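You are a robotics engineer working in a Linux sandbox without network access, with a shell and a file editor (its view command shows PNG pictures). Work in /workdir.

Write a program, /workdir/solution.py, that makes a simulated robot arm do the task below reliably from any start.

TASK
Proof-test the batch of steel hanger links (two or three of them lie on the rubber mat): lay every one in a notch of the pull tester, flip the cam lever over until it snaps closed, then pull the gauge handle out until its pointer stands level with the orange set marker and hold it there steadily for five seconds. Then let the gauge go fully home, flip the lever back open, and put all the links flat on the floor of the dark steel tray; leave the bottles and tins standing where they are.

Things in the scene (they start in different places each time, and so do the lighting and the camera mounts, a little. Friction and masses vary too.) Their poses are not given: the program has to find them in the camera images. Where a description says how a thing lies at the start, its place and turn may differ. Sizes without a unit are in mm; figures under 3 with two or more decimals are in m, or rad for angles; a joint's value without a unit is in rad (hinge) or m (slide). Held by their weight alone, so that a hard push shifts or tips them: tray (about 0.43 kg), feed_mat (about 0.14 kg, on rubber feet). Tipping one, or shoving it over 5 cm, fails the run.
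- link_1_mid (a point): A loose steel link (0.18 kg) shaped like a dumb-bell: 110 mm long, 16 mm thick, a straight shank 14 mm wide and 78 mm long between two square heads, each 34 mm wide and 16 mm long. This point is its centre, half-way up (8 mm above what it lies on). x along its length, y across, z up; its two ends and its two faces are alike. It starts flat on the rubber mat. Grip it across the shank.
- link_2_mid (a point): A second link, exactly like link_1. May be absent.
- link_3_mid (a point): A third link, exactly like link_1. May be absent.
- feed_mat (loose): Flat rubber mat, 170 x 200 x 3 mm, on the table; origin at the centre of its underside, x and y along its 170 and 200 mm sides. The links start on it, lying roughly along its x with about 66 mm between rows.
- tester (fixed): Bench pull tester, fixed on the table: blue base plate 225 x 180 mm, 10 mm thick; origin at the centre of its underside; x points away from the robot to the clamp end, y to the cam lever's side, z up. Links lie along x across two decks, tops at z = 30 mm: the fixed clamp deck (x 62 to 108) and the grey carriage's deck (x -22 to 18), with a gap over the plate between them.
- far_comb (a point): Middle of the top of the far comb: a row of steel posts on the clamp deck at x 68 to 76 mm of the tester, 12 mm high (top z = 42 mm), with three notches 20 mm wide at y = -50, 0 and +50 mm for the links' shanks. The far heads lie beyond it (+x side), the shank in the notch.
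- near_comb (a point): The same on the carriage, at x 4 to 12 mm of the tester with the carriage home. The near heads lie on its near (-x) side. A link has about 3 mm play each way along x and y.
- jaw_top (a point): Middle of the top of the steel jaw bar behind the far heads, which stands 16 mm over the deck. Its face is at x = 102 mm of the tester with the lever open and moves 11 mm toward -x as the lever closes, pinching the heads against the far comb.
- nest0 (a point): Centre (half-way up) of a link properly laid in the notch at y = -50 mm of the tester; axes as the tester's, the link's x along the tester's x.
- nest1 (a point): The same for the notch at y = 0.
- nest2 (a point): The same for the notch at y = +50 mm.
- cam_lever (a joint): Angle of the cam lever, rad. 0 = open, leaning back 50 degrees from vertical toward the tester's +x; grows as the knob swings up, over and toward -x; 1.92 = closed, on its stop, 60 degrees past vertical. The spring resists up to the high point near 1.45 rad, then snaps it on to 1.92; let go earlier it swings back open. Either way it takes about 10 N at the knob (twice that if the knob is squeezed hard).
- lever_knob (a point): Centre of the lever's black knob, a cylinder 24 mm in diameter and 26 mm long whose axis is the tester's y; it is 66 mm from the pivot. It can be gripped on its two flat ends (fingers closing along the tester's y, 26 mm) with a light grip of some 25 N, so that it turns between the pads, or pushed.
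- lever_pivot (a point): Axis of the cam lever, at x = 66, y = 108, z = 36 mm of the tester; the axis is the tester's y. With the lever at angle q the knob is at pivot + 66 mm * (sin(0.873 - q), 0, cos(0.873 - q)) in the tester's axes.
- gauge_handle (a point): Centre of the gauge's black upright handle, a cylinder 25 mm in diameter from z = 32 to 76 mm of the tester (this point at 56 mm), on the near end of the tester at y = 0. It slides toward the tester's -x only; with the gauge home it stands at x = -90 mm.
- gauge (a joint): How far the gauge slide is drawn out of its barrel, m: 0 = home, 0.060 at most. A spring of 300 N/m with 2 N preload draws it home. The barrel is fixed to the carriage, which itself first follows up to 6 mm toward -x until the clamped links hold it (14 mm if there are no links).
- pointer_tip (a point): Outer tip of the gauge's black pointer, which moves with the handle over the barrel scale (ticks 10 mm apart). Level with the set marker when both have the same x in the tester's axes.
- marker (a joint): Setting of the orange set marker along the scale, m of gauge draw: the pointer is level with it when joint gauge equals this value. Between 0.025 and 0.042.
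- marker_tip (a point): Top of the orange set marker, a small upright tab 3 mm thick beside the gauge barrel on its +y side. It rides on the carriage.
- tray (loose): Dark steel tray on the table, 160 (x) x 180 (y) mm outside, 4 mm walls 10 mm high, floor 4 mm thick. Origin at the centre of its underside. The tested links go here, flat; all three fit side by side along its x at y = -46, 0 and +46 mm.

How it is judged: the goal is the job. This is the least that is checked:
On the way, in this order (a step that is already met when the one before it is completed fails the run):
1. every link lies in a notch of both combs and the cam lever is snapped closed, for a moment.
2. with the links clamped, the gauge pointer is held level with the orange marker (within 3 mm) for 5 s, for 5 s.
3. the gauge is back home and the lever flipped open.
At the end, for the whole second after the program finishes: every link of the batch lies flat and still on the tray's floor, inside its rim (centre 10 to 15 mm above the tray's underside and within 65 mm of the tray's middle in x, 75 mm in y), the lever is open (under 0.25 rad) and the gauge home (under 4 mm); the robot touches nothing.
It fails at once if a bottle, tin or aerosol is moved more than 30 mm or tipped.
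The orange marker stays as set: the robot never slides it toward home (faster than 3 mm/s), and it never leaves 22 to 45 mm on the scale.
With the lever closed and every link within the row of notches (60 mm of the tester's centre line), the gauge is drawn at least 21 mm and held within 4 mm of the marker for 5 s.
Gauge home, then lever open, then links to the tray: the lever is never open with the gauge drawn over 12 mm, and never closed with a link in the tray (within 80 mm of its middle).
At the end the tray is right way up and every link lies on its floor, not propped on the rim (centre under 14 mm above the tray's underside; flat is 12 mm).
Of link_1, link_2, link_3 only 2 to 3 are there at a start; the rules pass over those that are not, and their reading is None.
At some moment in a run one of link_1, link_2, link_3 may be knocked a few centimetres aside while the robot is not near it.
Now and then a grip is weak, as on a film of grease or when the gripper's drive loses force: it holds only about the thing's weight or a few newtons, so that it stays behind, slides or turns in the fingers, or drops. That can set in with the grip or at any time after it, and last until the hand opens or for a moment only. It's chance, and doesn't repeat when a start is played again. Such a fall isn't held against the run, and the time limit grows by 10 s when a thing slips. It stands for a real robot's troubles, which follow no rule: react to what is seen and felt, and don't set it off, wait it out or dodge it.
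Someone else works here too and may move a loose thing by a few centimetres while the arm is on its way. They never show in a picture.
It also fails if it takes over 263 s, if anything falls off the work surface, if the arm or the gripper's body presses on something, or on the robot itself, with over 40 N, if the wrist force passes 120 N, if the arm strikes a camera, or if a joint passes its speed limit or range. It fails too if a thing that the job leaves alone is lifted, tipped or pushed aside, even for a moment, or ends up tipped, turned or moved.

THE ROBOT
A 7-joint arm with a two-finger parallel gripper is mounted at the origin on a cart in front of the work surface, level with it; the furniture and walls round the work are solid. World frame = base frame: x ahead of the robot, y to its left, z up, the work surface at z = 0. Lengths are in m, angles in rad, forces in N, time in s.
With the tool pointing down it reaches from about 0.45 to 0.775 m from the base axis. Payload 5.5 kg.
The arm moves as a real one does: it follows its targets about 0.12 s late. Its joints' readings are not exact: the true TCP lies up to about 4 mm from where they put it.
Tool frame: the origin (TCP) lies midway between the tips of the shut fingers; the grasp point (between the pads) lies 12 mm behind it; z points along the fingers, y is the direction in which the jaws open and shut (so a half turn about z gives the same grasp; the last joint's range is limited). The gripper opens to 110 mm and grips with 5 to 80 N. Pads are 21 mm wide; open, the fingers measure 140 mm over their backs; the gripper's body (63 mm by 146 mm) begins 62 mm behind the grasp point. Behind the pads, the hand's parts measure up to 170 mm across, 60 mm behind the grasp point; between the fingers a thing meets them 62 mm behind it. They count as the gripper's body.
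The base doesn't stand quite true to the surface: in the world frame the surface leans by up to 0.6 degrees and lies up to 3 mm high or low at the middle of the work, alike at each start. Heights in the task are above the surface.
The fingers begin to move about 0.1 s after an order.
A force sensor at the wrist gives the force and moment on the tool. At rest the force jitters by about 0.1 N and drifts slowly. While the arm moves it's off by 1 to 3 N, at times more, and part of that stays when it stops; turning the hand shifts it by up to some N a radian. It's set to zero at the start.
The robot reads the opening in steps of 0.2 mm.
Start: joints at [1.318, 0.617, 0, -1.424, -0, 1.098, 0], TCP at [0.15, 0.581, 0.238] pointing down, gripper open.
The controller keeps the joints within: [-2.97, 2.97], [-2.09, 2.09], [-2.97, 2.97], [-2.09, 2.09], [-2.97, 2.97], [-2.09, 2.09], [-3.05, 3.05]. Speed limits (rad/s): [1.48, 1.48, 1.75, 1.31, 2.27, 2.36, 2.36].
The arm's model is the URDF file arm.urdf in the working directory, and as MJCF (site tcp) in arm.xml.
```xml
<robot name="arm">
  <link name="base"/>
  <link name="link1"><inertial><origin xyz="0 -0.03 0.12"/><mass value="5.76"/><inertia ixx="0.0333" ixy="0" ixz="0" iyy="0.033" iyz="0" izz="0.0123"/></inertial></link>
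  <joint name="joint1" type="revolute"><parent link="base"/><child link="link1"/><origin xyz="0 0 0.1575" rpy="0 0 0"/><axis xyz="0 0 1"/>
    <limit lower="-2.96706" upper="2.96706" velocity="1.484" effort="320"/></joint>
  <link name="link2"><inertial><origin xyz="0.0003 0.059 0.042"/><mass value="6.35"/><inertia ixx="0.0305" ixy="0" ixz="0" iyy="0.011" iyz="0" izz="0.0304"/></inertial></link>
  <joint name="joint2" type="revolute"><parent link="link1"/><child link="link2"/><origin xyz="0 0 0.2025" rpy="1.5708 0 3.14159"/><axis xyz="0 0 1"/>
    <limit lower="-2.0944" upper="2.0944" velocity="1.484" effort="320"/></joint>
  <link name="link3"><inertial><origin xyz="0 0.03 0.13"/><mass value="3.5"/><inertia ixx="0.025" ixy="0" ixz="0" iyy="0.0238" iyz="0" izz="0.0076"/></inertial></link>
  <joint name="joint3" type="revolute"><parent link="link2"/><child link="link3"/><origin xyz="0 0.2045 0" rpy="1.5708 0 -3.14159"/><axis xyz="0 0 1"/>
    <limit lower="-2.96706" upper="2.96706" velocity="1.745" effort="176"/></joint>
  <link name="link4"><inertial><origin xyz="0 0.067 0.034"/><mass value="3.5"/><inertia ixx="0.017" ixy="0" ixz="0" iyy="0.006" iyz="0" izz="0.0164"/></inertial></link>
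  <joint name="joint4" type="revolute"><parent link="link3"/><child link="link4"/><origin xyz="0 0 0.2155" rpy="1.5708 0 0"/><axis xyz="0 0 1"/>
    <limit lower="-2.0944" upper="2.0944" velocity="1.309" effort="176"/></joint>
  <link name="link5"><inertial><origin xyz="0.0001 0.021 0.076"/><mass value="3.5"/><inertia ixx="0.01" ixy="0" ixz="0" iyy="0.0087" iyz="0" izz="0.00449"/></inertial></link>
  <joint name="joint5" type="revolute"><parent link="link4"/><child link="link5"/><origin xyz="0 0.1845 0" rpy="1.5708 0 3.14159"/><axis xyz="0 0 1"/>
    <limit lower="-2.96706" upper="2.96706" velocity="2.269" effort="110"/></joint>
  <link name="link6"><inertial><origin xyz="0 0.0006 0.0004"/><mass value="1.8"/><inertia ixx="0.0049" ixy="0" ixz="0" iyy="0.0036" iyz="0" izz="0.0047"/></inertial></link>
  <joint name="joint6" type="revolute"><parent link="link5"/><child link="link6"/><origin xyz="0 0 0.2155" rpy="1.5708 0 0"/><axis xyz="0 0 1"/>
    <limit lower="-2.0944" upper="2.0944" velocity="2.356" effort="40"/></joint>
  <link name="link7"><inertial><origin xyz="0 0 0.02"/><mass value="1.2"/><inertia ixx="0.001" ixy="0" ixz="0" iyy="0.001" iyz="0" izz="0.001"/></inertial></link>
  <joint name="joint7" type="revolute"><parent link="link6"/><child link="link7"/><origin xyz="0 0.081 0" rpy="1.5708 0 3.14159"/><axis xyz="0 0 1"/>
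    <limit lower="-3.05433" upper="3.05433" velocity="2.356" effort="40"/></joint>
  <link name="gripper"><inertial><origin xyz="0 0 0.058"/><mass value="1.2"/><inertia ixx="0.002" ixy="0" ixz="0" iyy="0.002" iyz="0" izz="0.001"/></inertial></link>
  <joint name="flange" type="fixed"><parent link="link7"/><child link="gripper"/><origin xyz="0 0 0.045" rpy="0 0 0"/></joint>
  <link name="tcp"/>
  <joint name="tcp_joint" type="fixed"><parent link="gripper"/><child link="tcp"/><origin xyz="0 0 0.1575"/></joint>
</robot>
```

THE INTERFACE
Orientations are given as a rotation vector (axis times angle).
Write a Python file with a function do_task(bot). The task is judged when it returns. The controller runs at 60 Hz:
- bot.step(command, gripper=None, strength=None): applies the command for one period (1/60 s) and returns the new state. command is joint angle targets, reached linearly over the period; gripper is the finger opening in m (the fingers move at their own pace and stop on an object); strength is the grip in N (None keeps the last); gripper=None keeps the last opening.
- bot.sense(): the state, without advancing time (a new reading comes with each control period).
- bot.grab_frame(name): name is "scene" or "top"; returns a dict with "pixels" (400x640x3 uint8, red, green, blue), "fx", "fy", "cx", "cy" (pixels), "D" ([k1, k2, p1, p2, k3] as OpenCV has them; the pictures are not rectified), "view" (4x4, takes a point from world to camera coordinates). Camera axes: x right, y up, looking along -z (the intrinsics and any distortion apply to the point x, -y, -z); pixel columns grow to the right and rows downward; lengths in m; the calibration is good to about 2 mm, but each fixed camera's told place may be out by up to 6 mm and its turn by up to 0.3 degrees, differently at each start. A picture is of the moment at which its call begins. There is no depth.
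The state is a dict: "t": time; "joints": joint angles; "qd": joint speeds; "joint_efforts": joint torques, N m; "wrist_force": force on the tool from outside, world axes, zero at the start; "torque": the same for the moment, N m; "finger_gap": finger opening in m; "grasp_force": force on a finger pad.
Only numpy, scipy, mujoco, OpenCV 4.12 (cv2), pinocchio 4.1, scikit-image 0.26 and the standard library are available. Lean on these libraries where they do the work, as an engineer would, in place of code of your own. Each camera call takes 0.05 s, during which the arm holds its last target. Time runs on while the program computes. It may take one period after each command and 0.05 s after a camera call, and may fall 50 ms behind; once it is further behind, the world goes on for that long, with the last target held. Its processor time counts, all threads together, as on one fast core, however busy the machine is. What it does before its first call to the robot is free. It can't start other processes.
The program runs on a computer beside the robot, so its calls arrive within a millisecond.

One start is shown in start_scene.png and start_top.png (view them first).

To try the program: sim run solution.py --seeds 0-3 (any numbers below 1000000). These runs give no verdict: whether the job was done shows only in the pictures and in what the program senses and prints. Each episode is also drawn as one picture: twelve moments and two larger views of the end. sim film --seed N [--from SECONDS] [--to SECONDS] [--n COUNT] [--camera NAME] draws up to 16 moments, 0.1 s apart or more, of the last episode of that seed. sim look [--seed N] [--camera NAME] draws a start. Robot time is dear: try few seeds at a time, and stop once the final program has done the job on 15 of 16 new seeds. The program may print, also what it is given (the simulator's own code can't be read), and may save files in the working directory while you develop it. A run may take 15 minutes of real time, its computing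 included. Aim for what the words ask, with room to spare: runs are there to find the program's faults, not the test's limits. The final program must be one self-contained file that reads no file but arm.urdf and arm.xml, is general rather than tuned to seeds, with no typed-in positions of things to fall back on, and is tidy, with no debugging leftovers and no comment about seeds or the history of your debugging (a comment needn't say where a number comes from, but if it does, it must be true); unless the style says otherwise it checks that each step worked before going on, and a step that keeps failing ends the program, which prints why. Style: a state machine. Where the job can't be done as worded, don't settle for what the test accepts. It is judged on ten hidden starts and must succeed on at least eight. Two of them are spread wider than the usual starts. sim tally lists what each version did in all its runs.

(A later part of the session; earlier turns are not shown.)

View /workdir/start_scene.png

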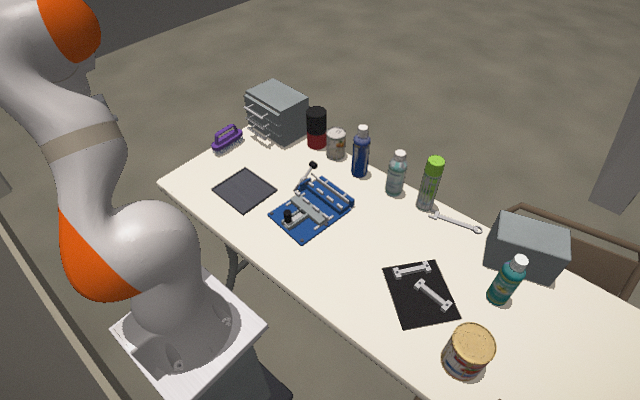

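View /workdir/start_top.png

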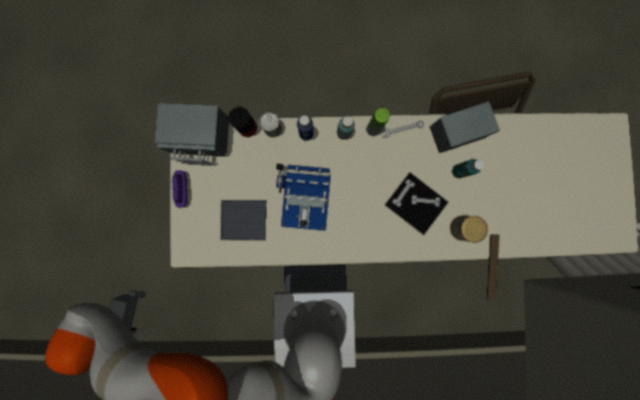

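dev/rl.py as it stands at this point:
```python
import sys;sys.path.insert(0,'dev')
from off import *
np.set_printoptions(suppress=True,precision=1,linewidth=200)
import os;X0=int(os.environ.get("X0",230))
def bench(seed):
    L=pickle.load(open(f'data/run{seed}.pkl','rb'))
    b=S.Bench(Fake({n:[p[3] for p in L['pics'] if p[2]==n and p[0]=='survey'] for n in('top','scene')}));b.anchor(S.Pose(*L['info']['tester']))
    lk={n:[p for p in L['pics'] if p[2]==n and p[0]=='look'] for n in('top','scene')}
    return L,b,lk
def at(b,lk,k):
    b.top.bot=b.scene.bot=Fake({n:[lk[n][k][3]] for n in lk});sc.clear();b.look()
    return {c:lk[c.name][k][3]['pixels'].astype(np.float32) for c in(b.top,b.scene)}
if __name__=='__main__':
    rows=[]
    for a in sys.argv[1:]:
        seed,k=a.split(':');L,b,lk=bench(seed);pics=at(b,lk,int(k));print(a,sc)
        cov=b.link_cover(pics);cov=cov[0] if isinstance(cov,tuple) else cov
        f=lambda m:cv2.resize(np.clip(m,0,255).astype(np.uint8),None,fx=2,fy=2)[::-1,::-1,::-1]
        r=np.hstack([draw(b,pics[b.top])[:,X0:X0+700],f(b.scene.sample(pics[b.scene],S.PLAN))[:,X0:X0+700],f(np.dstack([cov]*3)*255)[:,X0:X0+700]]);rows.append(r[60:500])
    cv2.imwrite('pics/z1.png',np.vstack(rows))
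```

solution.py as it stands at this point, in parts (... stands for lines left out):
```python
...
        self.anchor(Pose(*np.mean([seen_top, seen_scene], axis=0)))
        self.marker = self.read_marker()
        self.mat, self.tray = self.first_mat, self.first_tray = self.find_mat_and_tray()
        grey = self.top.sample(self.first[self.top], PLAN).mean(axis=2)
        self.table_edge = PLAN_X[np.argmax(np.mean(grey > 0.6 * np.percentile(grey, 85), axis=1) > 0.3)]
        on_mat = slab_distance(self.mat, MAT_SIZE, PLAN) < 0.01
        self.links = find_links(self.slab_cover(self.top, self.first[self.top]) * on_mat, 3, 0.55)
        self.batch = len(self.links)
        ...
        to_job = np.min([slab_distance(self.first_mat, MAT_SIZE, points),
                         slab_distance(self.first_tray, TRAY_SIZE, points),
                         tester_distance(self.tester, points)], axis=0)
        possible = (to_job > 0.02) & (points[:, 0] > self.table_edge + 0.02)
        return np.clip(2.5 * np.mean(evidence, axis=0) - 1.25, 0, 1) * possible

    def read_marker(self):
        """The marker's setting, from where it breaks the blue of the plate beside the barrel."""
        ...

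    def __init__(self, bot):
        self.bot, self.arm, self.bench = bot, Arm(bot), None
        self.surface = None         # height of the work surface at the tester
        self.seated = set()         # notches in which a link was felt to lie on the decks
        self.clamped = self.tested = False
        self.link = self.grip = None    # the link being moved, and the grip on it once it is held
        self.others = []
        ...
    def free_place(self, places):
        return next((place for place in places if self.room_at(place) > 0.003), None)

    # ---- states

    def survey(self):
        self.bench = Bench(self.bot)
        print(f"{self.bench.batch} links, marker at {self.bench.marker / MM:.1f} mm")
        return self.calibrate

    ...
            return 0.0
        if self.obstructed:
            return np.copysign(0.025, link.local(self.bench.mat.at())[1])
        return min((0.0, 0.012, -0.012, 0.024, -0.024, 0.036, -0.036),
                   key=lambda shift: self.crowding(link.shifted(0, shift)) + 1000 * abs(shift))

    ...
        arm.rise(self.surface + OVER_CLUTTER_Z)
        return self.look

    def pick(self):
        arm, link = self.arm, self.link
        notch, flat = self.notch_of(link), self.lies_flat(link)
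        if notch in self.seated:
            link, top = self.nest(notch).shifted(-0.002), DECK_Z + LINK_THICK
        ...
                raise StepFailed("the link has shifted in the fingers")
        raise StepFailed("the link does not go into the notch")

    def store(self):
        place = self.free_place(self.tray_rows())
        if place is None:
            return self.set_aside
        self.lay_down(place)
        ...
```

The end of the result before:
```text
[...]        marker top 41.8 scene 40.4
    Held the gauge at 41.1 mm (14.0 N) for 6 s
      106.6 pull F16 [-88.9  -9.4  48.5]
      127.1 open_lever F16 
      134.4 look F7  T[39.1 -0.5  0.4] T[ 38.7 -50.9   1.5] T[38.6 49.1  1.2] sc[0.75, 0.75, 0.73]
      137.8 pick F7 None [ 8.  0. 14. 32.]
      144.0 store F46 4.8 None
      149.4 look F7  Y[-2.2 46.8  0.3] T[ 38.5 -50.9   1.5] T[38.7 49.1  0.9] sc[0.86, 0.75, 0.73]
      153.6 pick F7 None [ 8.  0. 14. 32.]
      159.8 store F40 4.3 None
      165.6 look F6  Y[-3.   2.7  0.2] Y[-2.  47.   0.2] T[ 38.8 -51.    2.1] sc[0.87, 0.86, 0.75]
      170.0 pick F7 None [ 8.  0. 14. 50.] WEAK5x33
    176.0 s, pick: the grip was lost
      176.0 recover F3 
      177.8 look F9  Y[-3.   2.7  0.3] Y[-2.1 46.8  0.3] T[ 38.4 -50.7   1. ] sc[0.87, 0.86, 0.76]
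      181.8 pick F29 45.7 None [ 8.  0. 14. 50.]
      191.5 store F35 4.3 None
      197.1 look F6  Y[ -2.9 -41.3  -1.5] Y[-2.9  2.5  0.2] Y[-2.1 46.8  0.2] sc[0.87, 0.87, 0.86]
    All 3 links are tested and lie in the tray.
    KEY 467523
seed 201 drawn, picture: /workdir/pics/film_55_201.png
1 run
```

```bash
cd /workdir; python - <<'E'
import sys;sys.path.insert(0,'dev')
from rl import *
L,b,lk=bench('203');p=at(b,lk,0);l=b.links[1];P=S.hand_points(l.at(z=.005),S.tool(l.yaw));c=b.clutter(P)
print(np.array(l)*1000,(P[c>.05]*1000).min(0),(P[c>.05]*1000).max(0),c.max(),(c>0).sum())
cv2.imwrite('pics/z1.png',np.hstack([p[b.top],p[b.scene]])[...,::-1].astype(np.uint8))
E
```

View /workdir/pics/z1.png

```text
[495.3 407.9 -87.9] [502.3 484.   71. ] [542.2 487.6 151. ] 0.5854672 42
```

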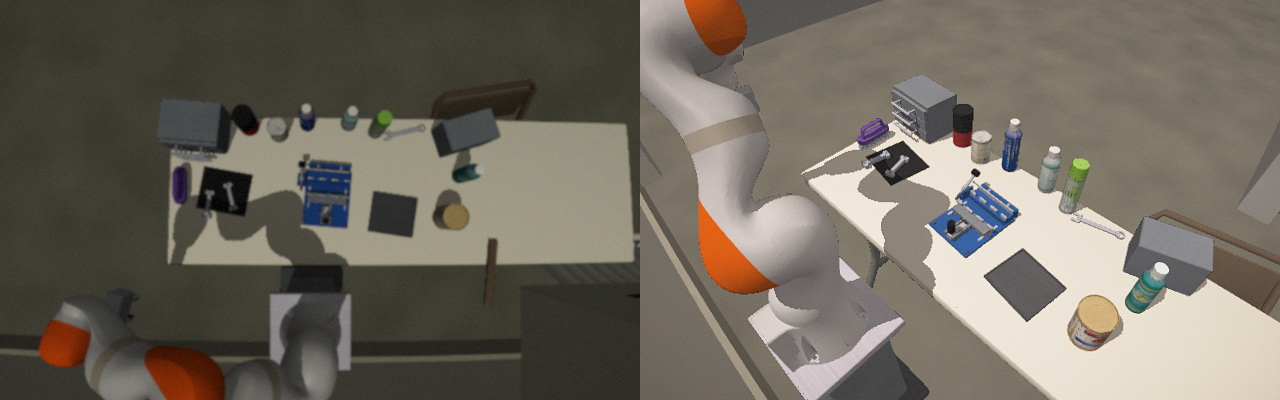

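```bash
cd /workdir; python - <<'E'
exec(open('dev/ed.py').read())
between("        grey = self.top.sample(self.first[self.top], PLAN).mean","        on_mat = slab_distance","")
rep("""        possible = (to_job > 0.02) & (points[:, 0] > self.table_edge + 0.02)
        return np.clip(2.5 * np.mean(evidence, axis=0) - 1.25, 0, 1) * possible
""","        return np.clip(2.5 * np.mean(evidence, axis=0) - 1.25, 0, 1) * (to_job > 0.02)\n")
rep('''        return min((0.0, 0.012,''','''        if self.crowding(link) < 3 * CROWDED:
            return 0.0
        return min((0.0, 0.012,''')
rep('''        self.surface = None         # height of the work surface at the tester
        self.seated = set()         # notches in which a link was felt to lie on the decks
''','''        self.surface = None             # height of the work surface at the tester
        self.seated = set()             # notches in which a link was felt to lie on the decks
''')
rep("    # ---- states\n","    # ---- states, each followed by its helpers\n")
rep('''    def pick(self):
''','''    def pick(self):
        """Grip the chosen link and lift it; one that may sit askew in the fingers goes to the mat first."""
''')
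rep("    def store(self):\n",'    def store(self):\n        """Lay the tested link in a free row of the tray."""\n')
rep("    def survey(self):\n",'    def survey(self):\n        """Find everything, count the batch and read the marker."""\n')
rep("    # ---- states, each followed by its helpers\n","    # ---- states and their helpers\n")
save()
E
sed -n '1,/^class Job/p' solution.py; sim run solution.py --seeds 300-303 --film
```

```text
"""Proof-test a batch of hanger links on the bench pull tester.

The cameras find the tester, the mat, the tray and the links. Touch then ties the
tester, and through it both cameras, to the arm's own coordinates. A state machine
(class Job) does the work and looks at the bench again after every link it moves.
Lengths are in m and angles in rad unless a comment says otherwise.
"""
import itertools
from collections import Counter
from typing import NamedTuple

import cv2
import mujoco
import numpy as np
from scipy.interpolate import CubicSpline
from scipy.optimize import minimize
from scipy.spatial.transform import Rotation

MM = 0.001
UP = np.array([0.0, 0.0, 1.0])

# The things, each in its own frame.
LINK_THICK, SHANK_WIDTH, HEAD_WIDTH, HEAD_X = 0.016, 0.014, 0.034, 0.047
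MAT_SIZE, MAT_THICK = (0.170, 0.200), 0.003
TRAY_SIZE, TRAY_FLOOR, TRAY_ROWS = (0.160, 0.180), 0.004, (0.048, 0.004, -0.040)
PLATE_SIZE, PLATE_Z, DECK_Z, JAW_Z = (0.225, 0.180), 0.010, 0.030, 0.046
CLAMP_DECK_X, NEST_X, NOTCHES = 0.062, 0.040, (0.0, -0.050, 0.050)
PIVOT, LEVER_ARM, LEVER_LEAN = (0.066, 0.108, 0.036), 0.066, 0.873
LEVER_OPEN, LEVER_CLOSED, KNOB_LENGTH = 0.0, 1.92, 0.026
HANDLE_X, HANDLE_GRIP_Z, HANDLE_DIAMETER = -0.090, 0.056, 0.025
POINTER_X, MARKER_Y, MARKER_TOP_Z, MARKER_MID_Z = -0.032, 0.027, 0.030, 0.024
MARKER_RANGE, CARRIAGE_TRAVEL = (0.025, 0.042), 0.006
GAUGE_PRELOAD, GAUGE_RATE = 2.0, 300.0

# The tester as boxes (x0, x1, y0, y1, z0, z1 in mm, is it blue), in painting order.
POSTS = ((60, 85), (10, 40), (-40, -10), (-85, -60))
TESTER_BOXES = [
    (-112.5, 112.5, -90, 90, 0, 10, True),
    (112, 132, -82, 82, 10, 44, True),
    (102, 110, -85, 85, 30, 46, False),
    (62, 102, -85, 85, 10, 30, True),
    *[(68, 76, *post, 30, 42, False) for post in POSTS],
    *[(-45, 41, y - 4, y + 4, 14, 22, False) for y in (70, -70)],
    (-22, 18, -75, 75, 12, 30, False),
    *[(4, 12, *post, 30, 42, False) for post in POSTS],
    (-105, -22, -20, 20, 12, 30, False),
    (-101, -79, -11, 11, 32, 76, False),
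]
LEVER_BOX = (18, 130, 90, 122, 0, 90, False)
MARKER_BOX = (-80, -52, 20, 34, 10, 44, False)

# The robot.
DT = 1 / 60
JOINT_SPEEDS = 0.7 * np.array([1.48, 1.48, 1.75, 1.31, 2.27, 2.36, 2.36])
SHOULDER, WRIST_TO_TCP, WRIST_REACH = np.array([0.0, 0.0, 0.36]), 0.2835, (0.418, 0.805)
PAD_DEPTH, PAD_HALF, FINGER_THICK = 0.012, 0.0105, 0.015
CARRY_Z, OVER_CLUTTER_Z, TRAVEL_Z = 0.105, 0.16, 0.26
TOUCH_FORCE, BUMP_FORCE, LINK_GRIP = 5.0, 25.0, 70.0
TIP_CLEARANCE, RELEASE_PLAY = 0.0015, 0.008
FEEL, CREEP = 0.015, 0.012      # speeds at which the fingers, and the hand, may meet something
CROWDED = 8                     # number of the hand's points in clutter that calls for care

MAX_FAILURES = 7
MAX_VISITS = {"pick": 14, "drag": 5, "close_lever": 4, "open_lever": 6}


class StepFailed(Exception):
    """A step did not have the effect it should have had."""


# ------------------------------------------------------------------------- geometry

class Pose(NamedTuple):
    """Place and turn of a thing on the bench."""
    x: float
    y: float
    yaw: float

    @property
    def axes(self):
        c, s = np.cos(self.yaw), np.sin(self.yaw)
        return np.array([[c, s, 0.0], [-s, c, 0.0], [0.0, 0.0, 1.0]])

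    def at(self, x=0.0, y=0.0, z=0.0):
        """World coordinates of points given in this frame."""
        return np.stack(np.broadcast_arrays(x, y, z), -1) @ self.axes + (self.x, self.y, 0.0)

    def local(self, points):
        """The x and the y of world points in this frame."""
        flat = (np.asarray(points)[..., :2] - self[:2]) @ self.axes[:2, :2].T
        return flat[..., 0], flat[..., 1]

    def shifted(self, x=0.0, y=0.0):
        return Pose(*self.at(x, y)[:2], self.yaw)

    def matches(self, other, dx, dy, dyaw):
        x, y = self.local(other.at())
        return abs(x) < dx and abs(y) < dy and abs(half_turn(other.yaw - self.yaw)) < dyaw


def half_turn(angle):
    """The angle nearest zero that differs from the given one by half turns."""
    return (angle + np.pi / 2) % np.pi - np.pi / 2


def box_distance(x, y, half_x, half_y):
    """Distance outside a centred rectangle along its axes; negative inside."""
    return np.maximum(np.abs(x) - half_x, np.abs(y) - half_y)


def link_distance(x, y):
    return np.minimum(box_distance(x, y, HEAD_X, SHANK_WIDTH / 2),
                      box_distance(np.abs(x) - HEAD_X, y, 0.008, HEAD_WIDTH / 2))


def tester_distance(tester, points):
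    x, y = tester.local(points)
    return np.minimum(box_distance(x - 0.010, y, 0.1225, 0.090),
                      box_distance(x - 0.074, y - 0.106, 0.056, 0.016))


def slab_distance(pose, size, points):
    return box_distance(*pose.local(points), size[0] / 2, size[1] / 2)


def link_points(links):
    """World points that cover the given links."""
    x, y = np.meshgrid(np.linspace(-0.0549, 0.0549, 45), np.linspace(-0.0169, 0.0169, 13))
    inside = link_distance(x, y) < 0
    return np.concatenate([link.at(x[inside], y[inside]) for link in links] + [np.empty((0, 3))])


def link_clearance(link, others):
    return link_distance(*link.local(link_points(others))).min(initial=1.0)


def tester_points(tester, above):
    """World points that cover the parts of the tester standing higher than `above`."""
    return np.concatenate([
        tester.at(*np.mgrid[x0:x1 + 1:2, y0:y1 + 1:2] * MM).reshape(-1, 3)
        for x0, x1, y0, y1, _, top, _ in TESTER_BOXES + [LEVER_BOX, MARKER_BOX] if top * MM > above
    ] + [np.empty((0, 3))])


class Grip(NamedTuple):
    """How good a grip is, where along the link it is, the link's width there, and the fingers' opening."""
    merit: float
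    along: float
    width: float
    opening: float


def ranked_grips(link, obstacles):
    """Grips, best first: the middle of the shank if the fingers have room there, a head as a last resort."""
    x, y = link.local(obstacles)
    grips = []
    for along in (0.0, 0.012, -0.012, 0.022, -0.022, HEAD_X, -HEAD_X):
        width = HEAD_WIDTH if abs(along) == HEAD_X else SHANK_WIDTH
        room, opening = max(
            (min(play, box_distance(x - along, y, PAD_HALF, width / 2 + play + FINGER_THICK).min(initial=1.0)),
             width + 2 * play) for play in (0.018, 0.013, 0.009, 0.005))
        grips.append(Grip(min(room, 0.008) - min(0.3 * abs(along), 0.007), along, width, opening))
    return sorted(grips, reverse=True)


def hand_points(position, rotation):
    """World points that fill the gripper's body and the wrist, with a margin, for this tool pose."""
    body = np.mgrid[-40:41:8, -80:81:8, -146:-65:10].reshape(3, -1)
    wrist = np.mgrid[-56:57:8, -56:57:8, -236:-155:20].reshape(3, -1)
    return position + (rotation @ np.c_[body, wrist] * MM).T


def tool(yaw, lean=0.0):
    """Tool pointing down with the jaws across heading `yaw`, its wrist leant toward that heading."""
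    return Rotation.from_euler("yz", [np.pi + lean, yaw]).as_matrix()


# --------------------------------------------------------------------------- vision

# Pictures are resampled to a plan of the arm's workspace, level with the top of a link on the mat.
CELL, PLAN_Z = 0.002, MAT_THICK + LINK_THICK
PLAN_X, PLAN_Y = np.arange(0.28, 0.82, CELL), np.arange(-0.58, 0.58, CELL)
PLAN = Pose(0.0, 0.0, 0.0).at(*np.meshgrid(PLAN_X, PLAN_Y, indexing="ij"), PLAN_Z)
ALL_YAWS = np.radians(np.arange(-90, 90, 5))


class Camera:
    def __init__(self, bot, name, blur):
        self.bot, self.name, self.blur = bot, name, blur
        self.shift = np.zeros(3)
        self.frame = None

    def shoot(self, count):
        """The mean of several pictures."""
        frames = [self.bot.grab_frame(self.name) for _ in range(count)]
        self.frame = frames[0]
        return np.mean([frame["pixels"] for frame in frames], axis=0, dtype=np.float32)

    @property
    def centre(self):
        return np.linalg.inv(self.frame["view"])[:3, 3] + self.shift

    def sample(self, picture, points):
        """Colours of the picture at a two-dimensional array of world points."""
        frame = self.frame
        x, y, z = np.moveaxis((points - self.centre) @ np.asarray(frame["view"])[:3, :3].T, -1, 0)
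        x, y = -x / z, y / z
        k1, k2, p1, p2, k3 = frame["D"]
        r2 = x * x + y * y
        radial = 1 + r2 * (k1 + r2 * (k2 + r2 * k3))
        u = frame["fx"] * (x * radial + 2 * p1 * x * y + p2 * (r2 + 2 * x * x)) + frame["cx"]
        v = frame["fy"] * (y * radial + 2 * p2 * x * y + p1 * (r2 + 2 * y * y)) + frame["cy"]
        return cv2.remap(picture, u.astype(np.float32), v.astype(np.float32), cv2.INTER_CUBIC)

    def along_rays(self, points, z):
        """Where the lines of sight through the points cross height z."""
        rays = points - self.centre
        return self.centre + rays * (z - self.centre[2]) / rays[..., 2:]

    def lift(self, pose, z):
        """The true pose of a thing that was found in the plan but lies at height z."""
        return Pose(*self.along_rays(pose.at(z=PLAN_Z), z)[:2], pose.yaw)


def kernel_grid(reach):
    ticks = np.arange(-round(reach / CELL), round(reach / CELL) + 1) * CELL
    return np.meshgrid(ticks, ticks, indexing="ij")


def disc(diameter):
    return cv2.getStructuringElement(cv2.MORPH_ELLIPSE, (round(diameter / CELL) | 1,) * 2)


def search(field, kernel, yaws, allowed=True):
    """The cell and the yaw at which the kernel correlates best with a field on the plan."""
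    middle, best = len(kernel) // 2, []
    for yaw in yaws:
        turn = cv2.getRotationMatrix2D((middle, middle), np.degrees(yaw), 1.0)
        turned = cv2.warpAffine(kernel.astype(np.float32), turn, kernel.shape)
        scores = np.where(allowed, cv2.filter2D(field, -1, turned, borderType=cv2.BORDER_CONSTANT), -np.inf)
        cell = np.unravel_index(np.argmax(scores), scores.shape)
        best.append((scores[cell], Pose(*PLAN[cell][:2], yaw)))
    return max(best)[1]


def refine(field, kernel, pose):
    """The correlation peak next to `pose`, to a fraction of a cell, and its height."""
    middle = len(kernel) // 2
    unit = np.array([CELL, CELL, 0.03])

    def cost(step):
        trial = Pose(*(pose + step * unit))
        corner = (trial.at(-middle * CELL, -middle * CELL) - PLAN[0, 0]) / CELL
        warp = np.c_[trial.axes[:2, :2], corner[1::-1]]
        patch = cv2.warpAffine(field, warp, kernel.shape, flags=cv2.INTER_CUBIC | cv2.WARP_INVERSE_MAP)
        return -np.sum(patch * kernel)

    fit = minimize(cost, np.zeros(3), method="Nelder-Mead",
                   options={"initial_simplex": np.eye(4, 3), "xatol": 0.02, "fatol": np.inf})
    return Pose(*(pose + fit.x * unit)), -fit.fun


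def tester_kernel(camera, pose):
    """The blue of the tester as this camera sees it; the moving clamp and lever are left out."""
    x, y = kernel_grid(0.18)
    fine = 4
    canvas = np.zeros(np.multiply(x.shape, fine), np.uint8)
    for *box, blue in TESTER_BOXES:
        corners = np.array(list(itertools.product(box[0:2], box[2:4], box[4:6]))) * MM
        cx, cy = pose.local(camera.along_rays(pose.at(*corners.T), PLAN_Z))
        cells = ((np.c_[cy, cx] - x[0, 0]) / CELL + 0.5) * fine - 0.5
        cv2.fillConvexPoly(canvas, cv2.convexHull(np.round(cells * 16).astype(np.int32)), 255 * blue, shift=4)
    share = cv2.resize(canvas.astype(np.float32) / 255, x.shape, interpolation=cv2.INTER_AREA)
    share = cv2.GaussianBlur(share, (0, 0), camera.blur / CELL)
    kernel = share - cv2.GaussianBlur(share, (0, 0), 0.008 / CELL)
    kernel[(x > 0.092) | ((x > -0.030) & (np.abs(y) > 0.062))] = 0
    return kernel / np.sum(kernel * share)


def find_tester(camera, picture, guess=None):
    plan = camera.sample(picture, PLAN)
    red, blue = plan[..., 0], plan[..., 2]
    field = np.clip((blue - red) / (blue + red + 10), 0, 1)
    typical = np.median(field[field > 0.2]) if (field > 0.2).any() else 1.0
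    field = np.clip(field / typical, 0, 1)
    field = 1.6 * field / (1 + 0.6 * field)     # the paler neighbour outweighs the blue in a mixed pixel
    yaws = np.radians(np.arange(-45, 46, 3))
    if guess is None:
        x, y = kernel_grid(0.16)
        guess = search(field, (box_distance(x, y, PLATE_SIZE[0] / 2, PLATE_SIZE[1] / 2) < 0) - 0.3, [0.0])
    else:
        yaws = [guess.yaw]
    near = np.hypot(*guess.local(PLAN)) < 0.04
    pose = search(field, tester_kernel(camera, guess), yaws, near)
    pose, score = refine(field, tester_kernel(camera, pose), pose)
    if score < 0.5:
        raise StepFailed(f"the {camera.name} camera does not show the tester")
    return pose


def find_slab(plan, size, yaws, allowed):
    """A dark rectangle. Edges are normalised, so that they count alike in light and in shade."""
    grey = plan.mean(axis=2)
    high, low = cv2.dilate(grey, disc(0.022)), cv2.erode(grey, disc(0.022))
    field = (grey - (high + low) / 2) / np.maximum(high - low, 0.25 * high + 1)
    distance = box_distance(*kernel_grid(0.15), size[0] / 2, size[1] / 2)
    kernel = distance * np.exp(-0.5 * (distance / 0.004) ** 2)
    kernel /= np.abs(kernel).sum()
    pose, score = refine(field, kernel, search(field, kernel, yaws, allowed))
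    if score < 0.12:
        raise StepFailed("the mat or the tray is not to be seen")
    return pose


def normalised(contrast, floor):
    """Share of each cell that is covered, taking the strongest contrast nearby as full cover."""
    return np.clip(contrast / np.maximum(cv2.dilate(contrast, disc(0.016)), floor), 0, 1)


def hue(colours):
    """How blue rather than red the colours are, whatever their brightness."""
    return np.log((np.abs(colours[..., 2]) + 8) / (np.abs(colours[..., 0]) + 8))


def find_links(cover, most, least_score):
    """Up to `most` dumb-bells in a map of how much of each cell a link covers."""
    distance = link_distance(*kernel_grid(0.07))
    shape = np.clip(0.5 - distance / 0.009, 0, 1)
    halo = np.exp(-0.5 * ((distance - 0.006) / 0.003) ** 2)
    kernel = shape - 0.6 * halo
    kernel /= np.sum(kernel * shape)
    cover, links = cover.copy(), []
    while len(links) < most:
        link, score = refine(cover, kernel, search(cover, kernel, ALL_YAWS))
        if score < least_score:
            break
        links.append(link._replace(yaw=half_turn(link.yaw)))
        cover[link_distance(*link.local(PLAN)) < 0.003] = 0
    return links


class Bench:
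    """What the cameras know of the bench. The arm has to be parked for a look."""

    def __init__(self, bot):
        self.top, self.scene = Camera(bot, "top", 0.0035), Camera(bot, "scene", 0.002)
        self.first = {camera: camera.shoot(count) for camera, count in ((self.top, 6), (self.scene, 2))}
        seen_top = find_tester(self.top, self.first[self.top])
        seen_scene = find_tester(self.scene, self.first[self.scene], seen_top)
        self.seen = {self.top: seen_top, self.scene: seen_scene}
        self.tester = None
        self.anchor(Pose(*np.mean([seen_top, seen_scene], axis=0)))
        self.marker = self.read_marker()
        self.mat, self.tray = self.first_mat, self.first_tray = self.find_mat_and_tray()
< truncated lines 355-392 >
... points))

    def slab_cover(self, camera, picture, full_contrast=30.0):
        """On the mat and the tray a link is thin and bright. Steel shows best in red."""
        red = camera.sample(picture, PLAN)[..., 0]
        inside = self.slabs_distance(camera.along_rays(PLAN, TRAY_FLOOR)) < -0.0065
        floor = cv2.dilate(cv2.erode(np.where(inside, red, 255), disc(0.034)) * inside, disc(0.034))
        return normalised((red - floor) * inside, full_contrast)

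    def tester_cover(self, picture):
        """On the tester a link is brighter than what was there at the start."""
        change = self.top.sample(picture - self.first[self.top], PLAN)[..., 0]
        return normalised(change * (tester_distance(self.tester, PLAN) < 0), 30.0)

    def table_cover(self, camera, picture):
        """On the pale table a link is darker than before and, unlike its shadow, has the hue of steel."""
        middle = PLAN * (1, 1, 0.6)     # its sides show too, so it is sought below its top
        now, before = camera.sample(picture, middle), camera.sample(self.first[camera], middle)
        table = self.slabs_distance(camera.along_rays(middle, TRAY_FLOOR)) > 0.007
        for z in (0.0, 0.025, 0.05, 0.075):
            table &= tester_distance(self.tester, camera.along_rays(middle, z)) > 0.002
        darker = np.clip((before - now)[..., 0] / 20.0 - 0.2, 0, 1)
        return darker * np.clip(1.5 - (self.steel_hue[camera] - hue(now)) / 0.06, 0, 1) * table

    def link_cover(self, pictures):
        """How much of each cell of the plan a link covers. The top camera is the more exact; the
        scene camera fills in along the edges of the mat and the tray, and on the table."""
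        top, scene = pictures[self.top], pictures[self.scene]
        return np.max([self.slab_cover(self.top, top), self.tester_cover(top),
                       self.slab_cover(self.scene, scene, 70.0) * (self.slabs_distance(PLAN) > -0.007) * 0.8,
                       self.table_cover(self.top, top) * 0.6, self.table_cover(self.scene, scene) * 0.8], axis=0)

    def depth_in_job_area(self, point):
        """How far the point lies inside the outline drawn round the mat, the tester and the tray."""
        things = (self.first_mat, MAT_SIZE), (self.first_tray, TRAY_SIZE), (self.tester, PLATE_SIZE)
        corners = [pose.at(x * size[0], y * size[1])[:2] for pose, size in things
                   for x in (-0.5, 0.5) for y in (-0.5, 0.5)]
        return cv2.pointPolygonTest(cv2.convexHull(np.float32(corners)), tuple(point[:2]), True)

    def clutter(self, points):
        """For each point, from 0 to 1, how likely it is to lie in a bottle, a tin or the like. Those
        stand on the table, so neither camera saw much bare table through the column below it."""
        columns = points * np.array([[1, 1, share] for share in (0.05, 0.35, 0.65, 0.95)])[:, None]
        evidence = []
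        for camera, picture in self.first.items():
            table = np.percentile(camera.sample(picture, PLAN[50:-50:5, 50:-50:5]), 85, axis=(0, 1))
            darkness = np.log((table + 8) / (np.abs(camera.sample(picture, columns)) + 8))
            other_hue = (np.ptp(darkness, axis=2) - 0.11) / 0.08
            deeper_than_shade = (darkness.mean(axis=2) - 0.85) / 0.25
            evidence.append(np.clip(np.maximum(other_hue, deeper_than_shade), 0, 1).mean(axis=0))
        to_job = np.min([slab_distance(self.first_mat, MAT_SIZE, points),
                         slab_distance(self.first_tray, TRAY_SIZE, points),
                         tester_distance(self.tester, points)], axis=0)
        return np.clip(2.5 * np.mean(evidence, axis=0) - 1.25, 0, 1) * (to_job > 0.02)

    def read_marker(self):
        """The marker's setting, from where it breaks the blue of the plate beside the barrel."""
        settings = np.arange(0.012, 0.056, 0.00025)
        x, y = np.meshgrid(POINTER_X - settings, MARKER_Y + np.arange(0, 0.0051, 0.001), indexing="ij")
        pose = self.tester._replace(yaw=self.seen[self.top].yaw)
        red, _, blue = self.top.sample(self.first[self.top], pose.at(x, y, MARKER_TOP_Z)).mean(axis=1).T
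        signal = red - np.median(red / blue) * blue
        possible = np.abs(settings - np.mean(MARKER_RANGE)) < np.ptp(MARKER_RANGE) / 2 + 0.003
        peak = np.argmax(np.where(possible, signal, -np.inf))
        if signal[peak] < 6:
            raise StepFailed("the set marker is not to be seen")
        weights = np.clip(signal - 0.4 * signal[peak], 0, None) * (np.abs(settings - settings[peak]) < 0.008)
        return float(np.clip(np.average(settings, weights=weights), *MARKER_RANGE))

    def read_marker_drawn(self):
        """The marker's setting as the scene camera sees it with the handle drawn; None if hidden."""
        settings = self.marker + np.arange(-0.010, 0.0101, 0.0005)
        x, y = np.meshgrid(POINTER_X - CARRIAGE_TRAVEL - settings, MARKER_Y + np.arange(-0.005, 0.0071, 0.0005),
                           indexing="ij")
        pose = self.tester._replace(yaw=self.seen[self.scene].yaw)
        red, _, blue = np.moveaxis(self.scene.sample(self.scene.shoot(3), pose.at(x, y, MARKER_MID_Z)), -1, 0)
        orange = np.clip((red - blue) / (red + blue + 10) - 0.15, 0, None).sum(axis=1)
        return np.average(settings, weights=orange) if orange.sum() > 8 else None


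# ------------------------------------------------------------------------------ arm

def smooth(u):
    """Share of a move done after share u of its time; the top speed is 1.5 times the mean."""
    speed = np.sin(np.pi / 2 * np.clip(3 * np.minimum(u, 1 - u), 0, 1)) ** 2
    return np.cumsum(speed) / speed.sum()


def within_reach(position, rotation):
    """The rotation, tilted by as little as it takes to bring the wrist within the elbow's range."""
    to_tcp, fingers = position - SHOULDER, rotation[:, 2]
    span = np.linalg.norm(to_tcp)
    reach = np.linalg.norm(to_tcp - WRIST_TO_TCP * fingers)
    have, want = (np.arccos(np.clip((span ** 2 + WRIST_TO_TCP ** 2 - r ** 2) / (2 * span * WRIST_TO_TCP), -1, 1))
                  for r in (reach, np.clip(reach, *WRIST_REACH)))
    axis = np.cross(to_tcp, fingers)
    return Rotation.from_rotvec(axis / np.linalg.norm(axis) * (want - have)).as_matrix() @ rotation


class Arm:
    def __init__(self, bot):
        self.bot = bot
        self.model = mujoco.MjModel.from_xml_path("arm.xml")
        self.data = mujoco.MjData(self.model)
        self.state = bot.sense()
        self.target = np.array(self.state["joints"])
        self.parked = self.target.copy()
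        self.weakest_grip = np.inf

    def forward(self, joints):
        self.data.qpos[:] = joints
        mujoco.mj_kinematics(self.model, self.data)
        return self.data.site_xpos[0].copy(), self.data.site_xmat[0].reshape(3, 3).copy()

    def inverse(self, position, rotation, joints):
        """Joint angles near the given ones; the third joint is left alone, which keeps the elbow up."""
        rotation = within_reach(position, rotation)
        joints, jacobian = joints.copy(), np.zeros((6, 7))
        for _ in range(80):
            now, turned = self.forward(joints)
            error = np.r_[position - now, cv2.Rodrigues(rotation @ turned.T)[0].ravel()]
            if np.abs(error).max() < 2e-5:
                if np.all(np.abs(joints) < self.model.jnt_range[:, 1] - 0.015):
                    return joints
                break
            mujoco.mj_comPos(self.model, self.data)
            mujoco.mj_jacSite(self.model, self.data, jacobian[:3], jacobian[3:], 0)
            jacobian[:, 2] = 0
            step = jacobian.T @ np.linalg.solve(jacobian @ jacobian.T + 1e-6 * np.eye(6), error)
            joints += step / max(1.0, np.abs(step).max() / 0.2)
        raise StepFailed(f"{np.round(position, 3)} is out of reach")

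    @property
    def aim(self):
        """The commanded position and rotation of the tool."""
        return self.forward(self.target)

    @property
    def position(self):
        return self.forward(self.state["joints"])[0]

    @property
    def gap(self):
        return self.state["finger_gap"]

    @property
    def force(self):
        return np.asarray(self.state["wrist_force"])

    def step(self, joints=None, opening=None, strength=None):
        if joints is not None:
            self.target = joints
        self.state = self.bot.step(self.target, opening, strength)
        self.weakest_grip = min(self.weakest_grip, self.state["grasp_force"])

    def rest(self, seconds):
        """Stand still; returns the mean wrist force over the last tenth of a second."""
        forces = []
        for _ in range(round(seconds / DT)):
            self.step()
            forces.append(self.force)
        return np.mean(forces[-6:], axis=0)

    def fingers(self, opening, strength=None, wait=True):
        self.step(None, opening, strength)
        if wait:
            self.rest(0.25 + abs(self.gap - opening) / 0.25)

    def path(self, poses):
        """A joint-space curve over 0..1 from the present target through the tool poses."""
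        knots = [self.target]
        for position, rotation in poses:
            knots.append(self.inverse(position, rotation, knots[-1]))
        return CubicSpline(np.linspace(0, 1, len(knots)), knots)

    def line(self, position, rotation=None):
        start, turned = self.aim
        turn = np.zeros(3) if rotation is None else Rotation.from_matrix(rotation @ turned.T).as_rotvec()
        return self.path([(start + u * (position - start), Rotation.from_rotvec(u * turn).as_matrix() @ turned)
                          for u in np.linspace(0, 1, 9)[1:]])

    def run(self, curve, seconds, limit=BUMP_FORCE, held=None):
        """Follow a curve. Stops and fails on a bump, or when a thing `held` wide leaves the fingers."""
        rates = np.abs(curve(np.linspace(0, 1, 50), 1)).max(axis=0)
        seconds = max(seconds, 1.5 * np.max(rates / JOINT_SPEEDS))
        unloaded = self.force
        for joints in curve(smooth(np.linspace(0, 1, round(seconds / DT) + 2))):
            self.step(joints)
            if np.linalg.norm(self.force - unloaded) > limit:
                self.stop()
                raise StepFailed("the hand bumped into something")
            if held is not None and self.gap < held - 0.004:
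                self.stop()
                raise StepFailed("the grip was lost")

    def stop(self, joints=None):
        """Draw the target, which runs ahead of the arm, back to the arm or to the given joints."""
        goal = np.array(self.state["joints"]) if joints is None else joints
        count = int(np.max(np.abs(goal - self.target) / JOINT_SPEEDS) / DT) + 1
        for joints in np.linspace(self.target, goal, count + 1)[1:]:
            self.step(joints)
        self.rest(0.15)

    def move(self, position, rotation=None, speed=0.2, **guards):
        distance = np.linalg.norm(position - self.aim[0])
        self.run(self.line(position, rotation), 0.25 + distance / speed, **guards)

    def rise(self, z):
        position = self.aim[0]
        if position[2] < z - MM:
            self.move(np.r_[position[:2], z])

    def swing(self, goal):
        """A long move to the goal joints that arches over the clutter."""
        over = []
        for joints in (self.target, goal):
            position, rotation = self.forward(joints)
            upright = tool(np.arctan2(-rotation[0, 1], rotation[1, 1]))
            over.append(self.inverse(np.r_[position[:2], max(position[2], TRAVEL_Z)], upright, joints))
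        u = np.linspace(0, 1, 12)[:, None]
        arch = (1 - u) ** 3 * self.target + 3 * u * (1 - u) * ((1 - u) * over[0] + u * over[1]) + u ** 3 * goal
        arch[:, [0, 6]] = (1 - u) * self.target[[0, 6]] + u * goal[[0, 6]]
        self.run(CubicSpline(u.ravel(), arch), 1.2, limit=2 * BUMP_FORCE)

    def go(self, position, rotation):
        """Get to a pose above the work, by a swing if it is far off."""
        if np.linalg.norm(position - self.aim[0]) < 0.25:
            self.move(position, rotation)
            return
        guess = self.parked.copy()
        guess[0] = np.arctan2(position[1], position[0])
        self.swing(self.inverse(position, rotation, guess))

    def park(self):
        self.swing(self.parked)
        self.rest(0.25)

    def touch(self, direction, distance, speed=FEEL):
        """Feel along a line. Returns the point of contact, having backed off it, or None."""
        curve = self.line(self.aim[0] + direction * distance)
        unloaded = self.rest(0.2)
        shares = np.linspace(0, 1, round(distance / speed / DT) + 2)
        for joints in curve(np.r_[shares, np.ones(10)]):
            self.step(joints)
            if (unloaded - self.force) @ direction > TOUCH_FORCE:
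                contact, rotation = self.position, self.aim[1]
                self.stop(self.inverse(contact - direction * TIP_CLEARANCE, rotation, self.target))
                return contact
        return None


# -------------------------------------------------------------------------- the job

class Job:
seed 300: ran (139.26 s, 8.66 s of it while the program computed)
  peaks (forces smoothed over 0.04 s; joint_speed as a share of its limit): {'wrist_N': 38.47, 'joint_speed': 0.7}; upsets: ['tray was moved 15 mm at 4.1 s']
  printed:
    2 links, marker at 41.4 mm
    27.6 s, pick: the grip was lost
    Held the gauge at 41.7 mm (14.3 N) for 6 s
    All 2 links are tested and lie in the tray.
seed 301: ran (124.59 s, 7.49 s of it while the program computed)
  peaks (forces smoothed over 0.04 s; joint_speed as a share of its limit): {'wrist_N': 23.28, 'joint_speed': 0.7}; upsets: ['tray was moved 23 mm at 3.0 s']
  printed:
    2 links, marker at 25.9 mm
    Held the gauge at 25.9 mm (9.3 N) for 6 s
    All 2 links are tested and lie in the tray.
seed 302: ran (182.03 s, 11.7 s of it while the program computed)
  peaks (forces smoothed over 0.04 s; joint_speed as a share of its limit): {'wrist_N': 36.97, 'joint_speed': 0.69}; upsets: ['tray was moved 35 mm at 4.3 s']
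  printed:
    3 links, marker at 38.7 mm
    40.3 s, pick: the grip was lost
    83.3 s, insert: the link was not felt to touch down
    Held the gauge at 38.7 mm (13.3 N) for 6 s
    All 3 links are tested and lie in the tray.
seed 303: ran (149.22 s, 7.77 s of it while the program computed)
  peaks (forces smoothed over 0.04 s; joint_speed as a share of its limit): {'wrist_N': 32.26, 'joint_speed': 0.69}; upsets: ['link_3 knocked at 58.7 s']
  printed:
    2 links, marker at 27.8 mm
    48.9 s, insert: the link has shifted in the fingers
    Held the gauge at 28.2 mm (10.5 N) for 6 s
    All 2 links are tested and lie in the tray.
seed 300 drawn, picture: /workdir/pics/film_59_300.png
seed 301 drawn, picture: /workdir/pics/film_59_301.png
seed 302 drawn, picture: /workdir/pics/film_59_302.png
seed 303 drawn, picture: /workdir/pics/film_59_303.png
4 run
```

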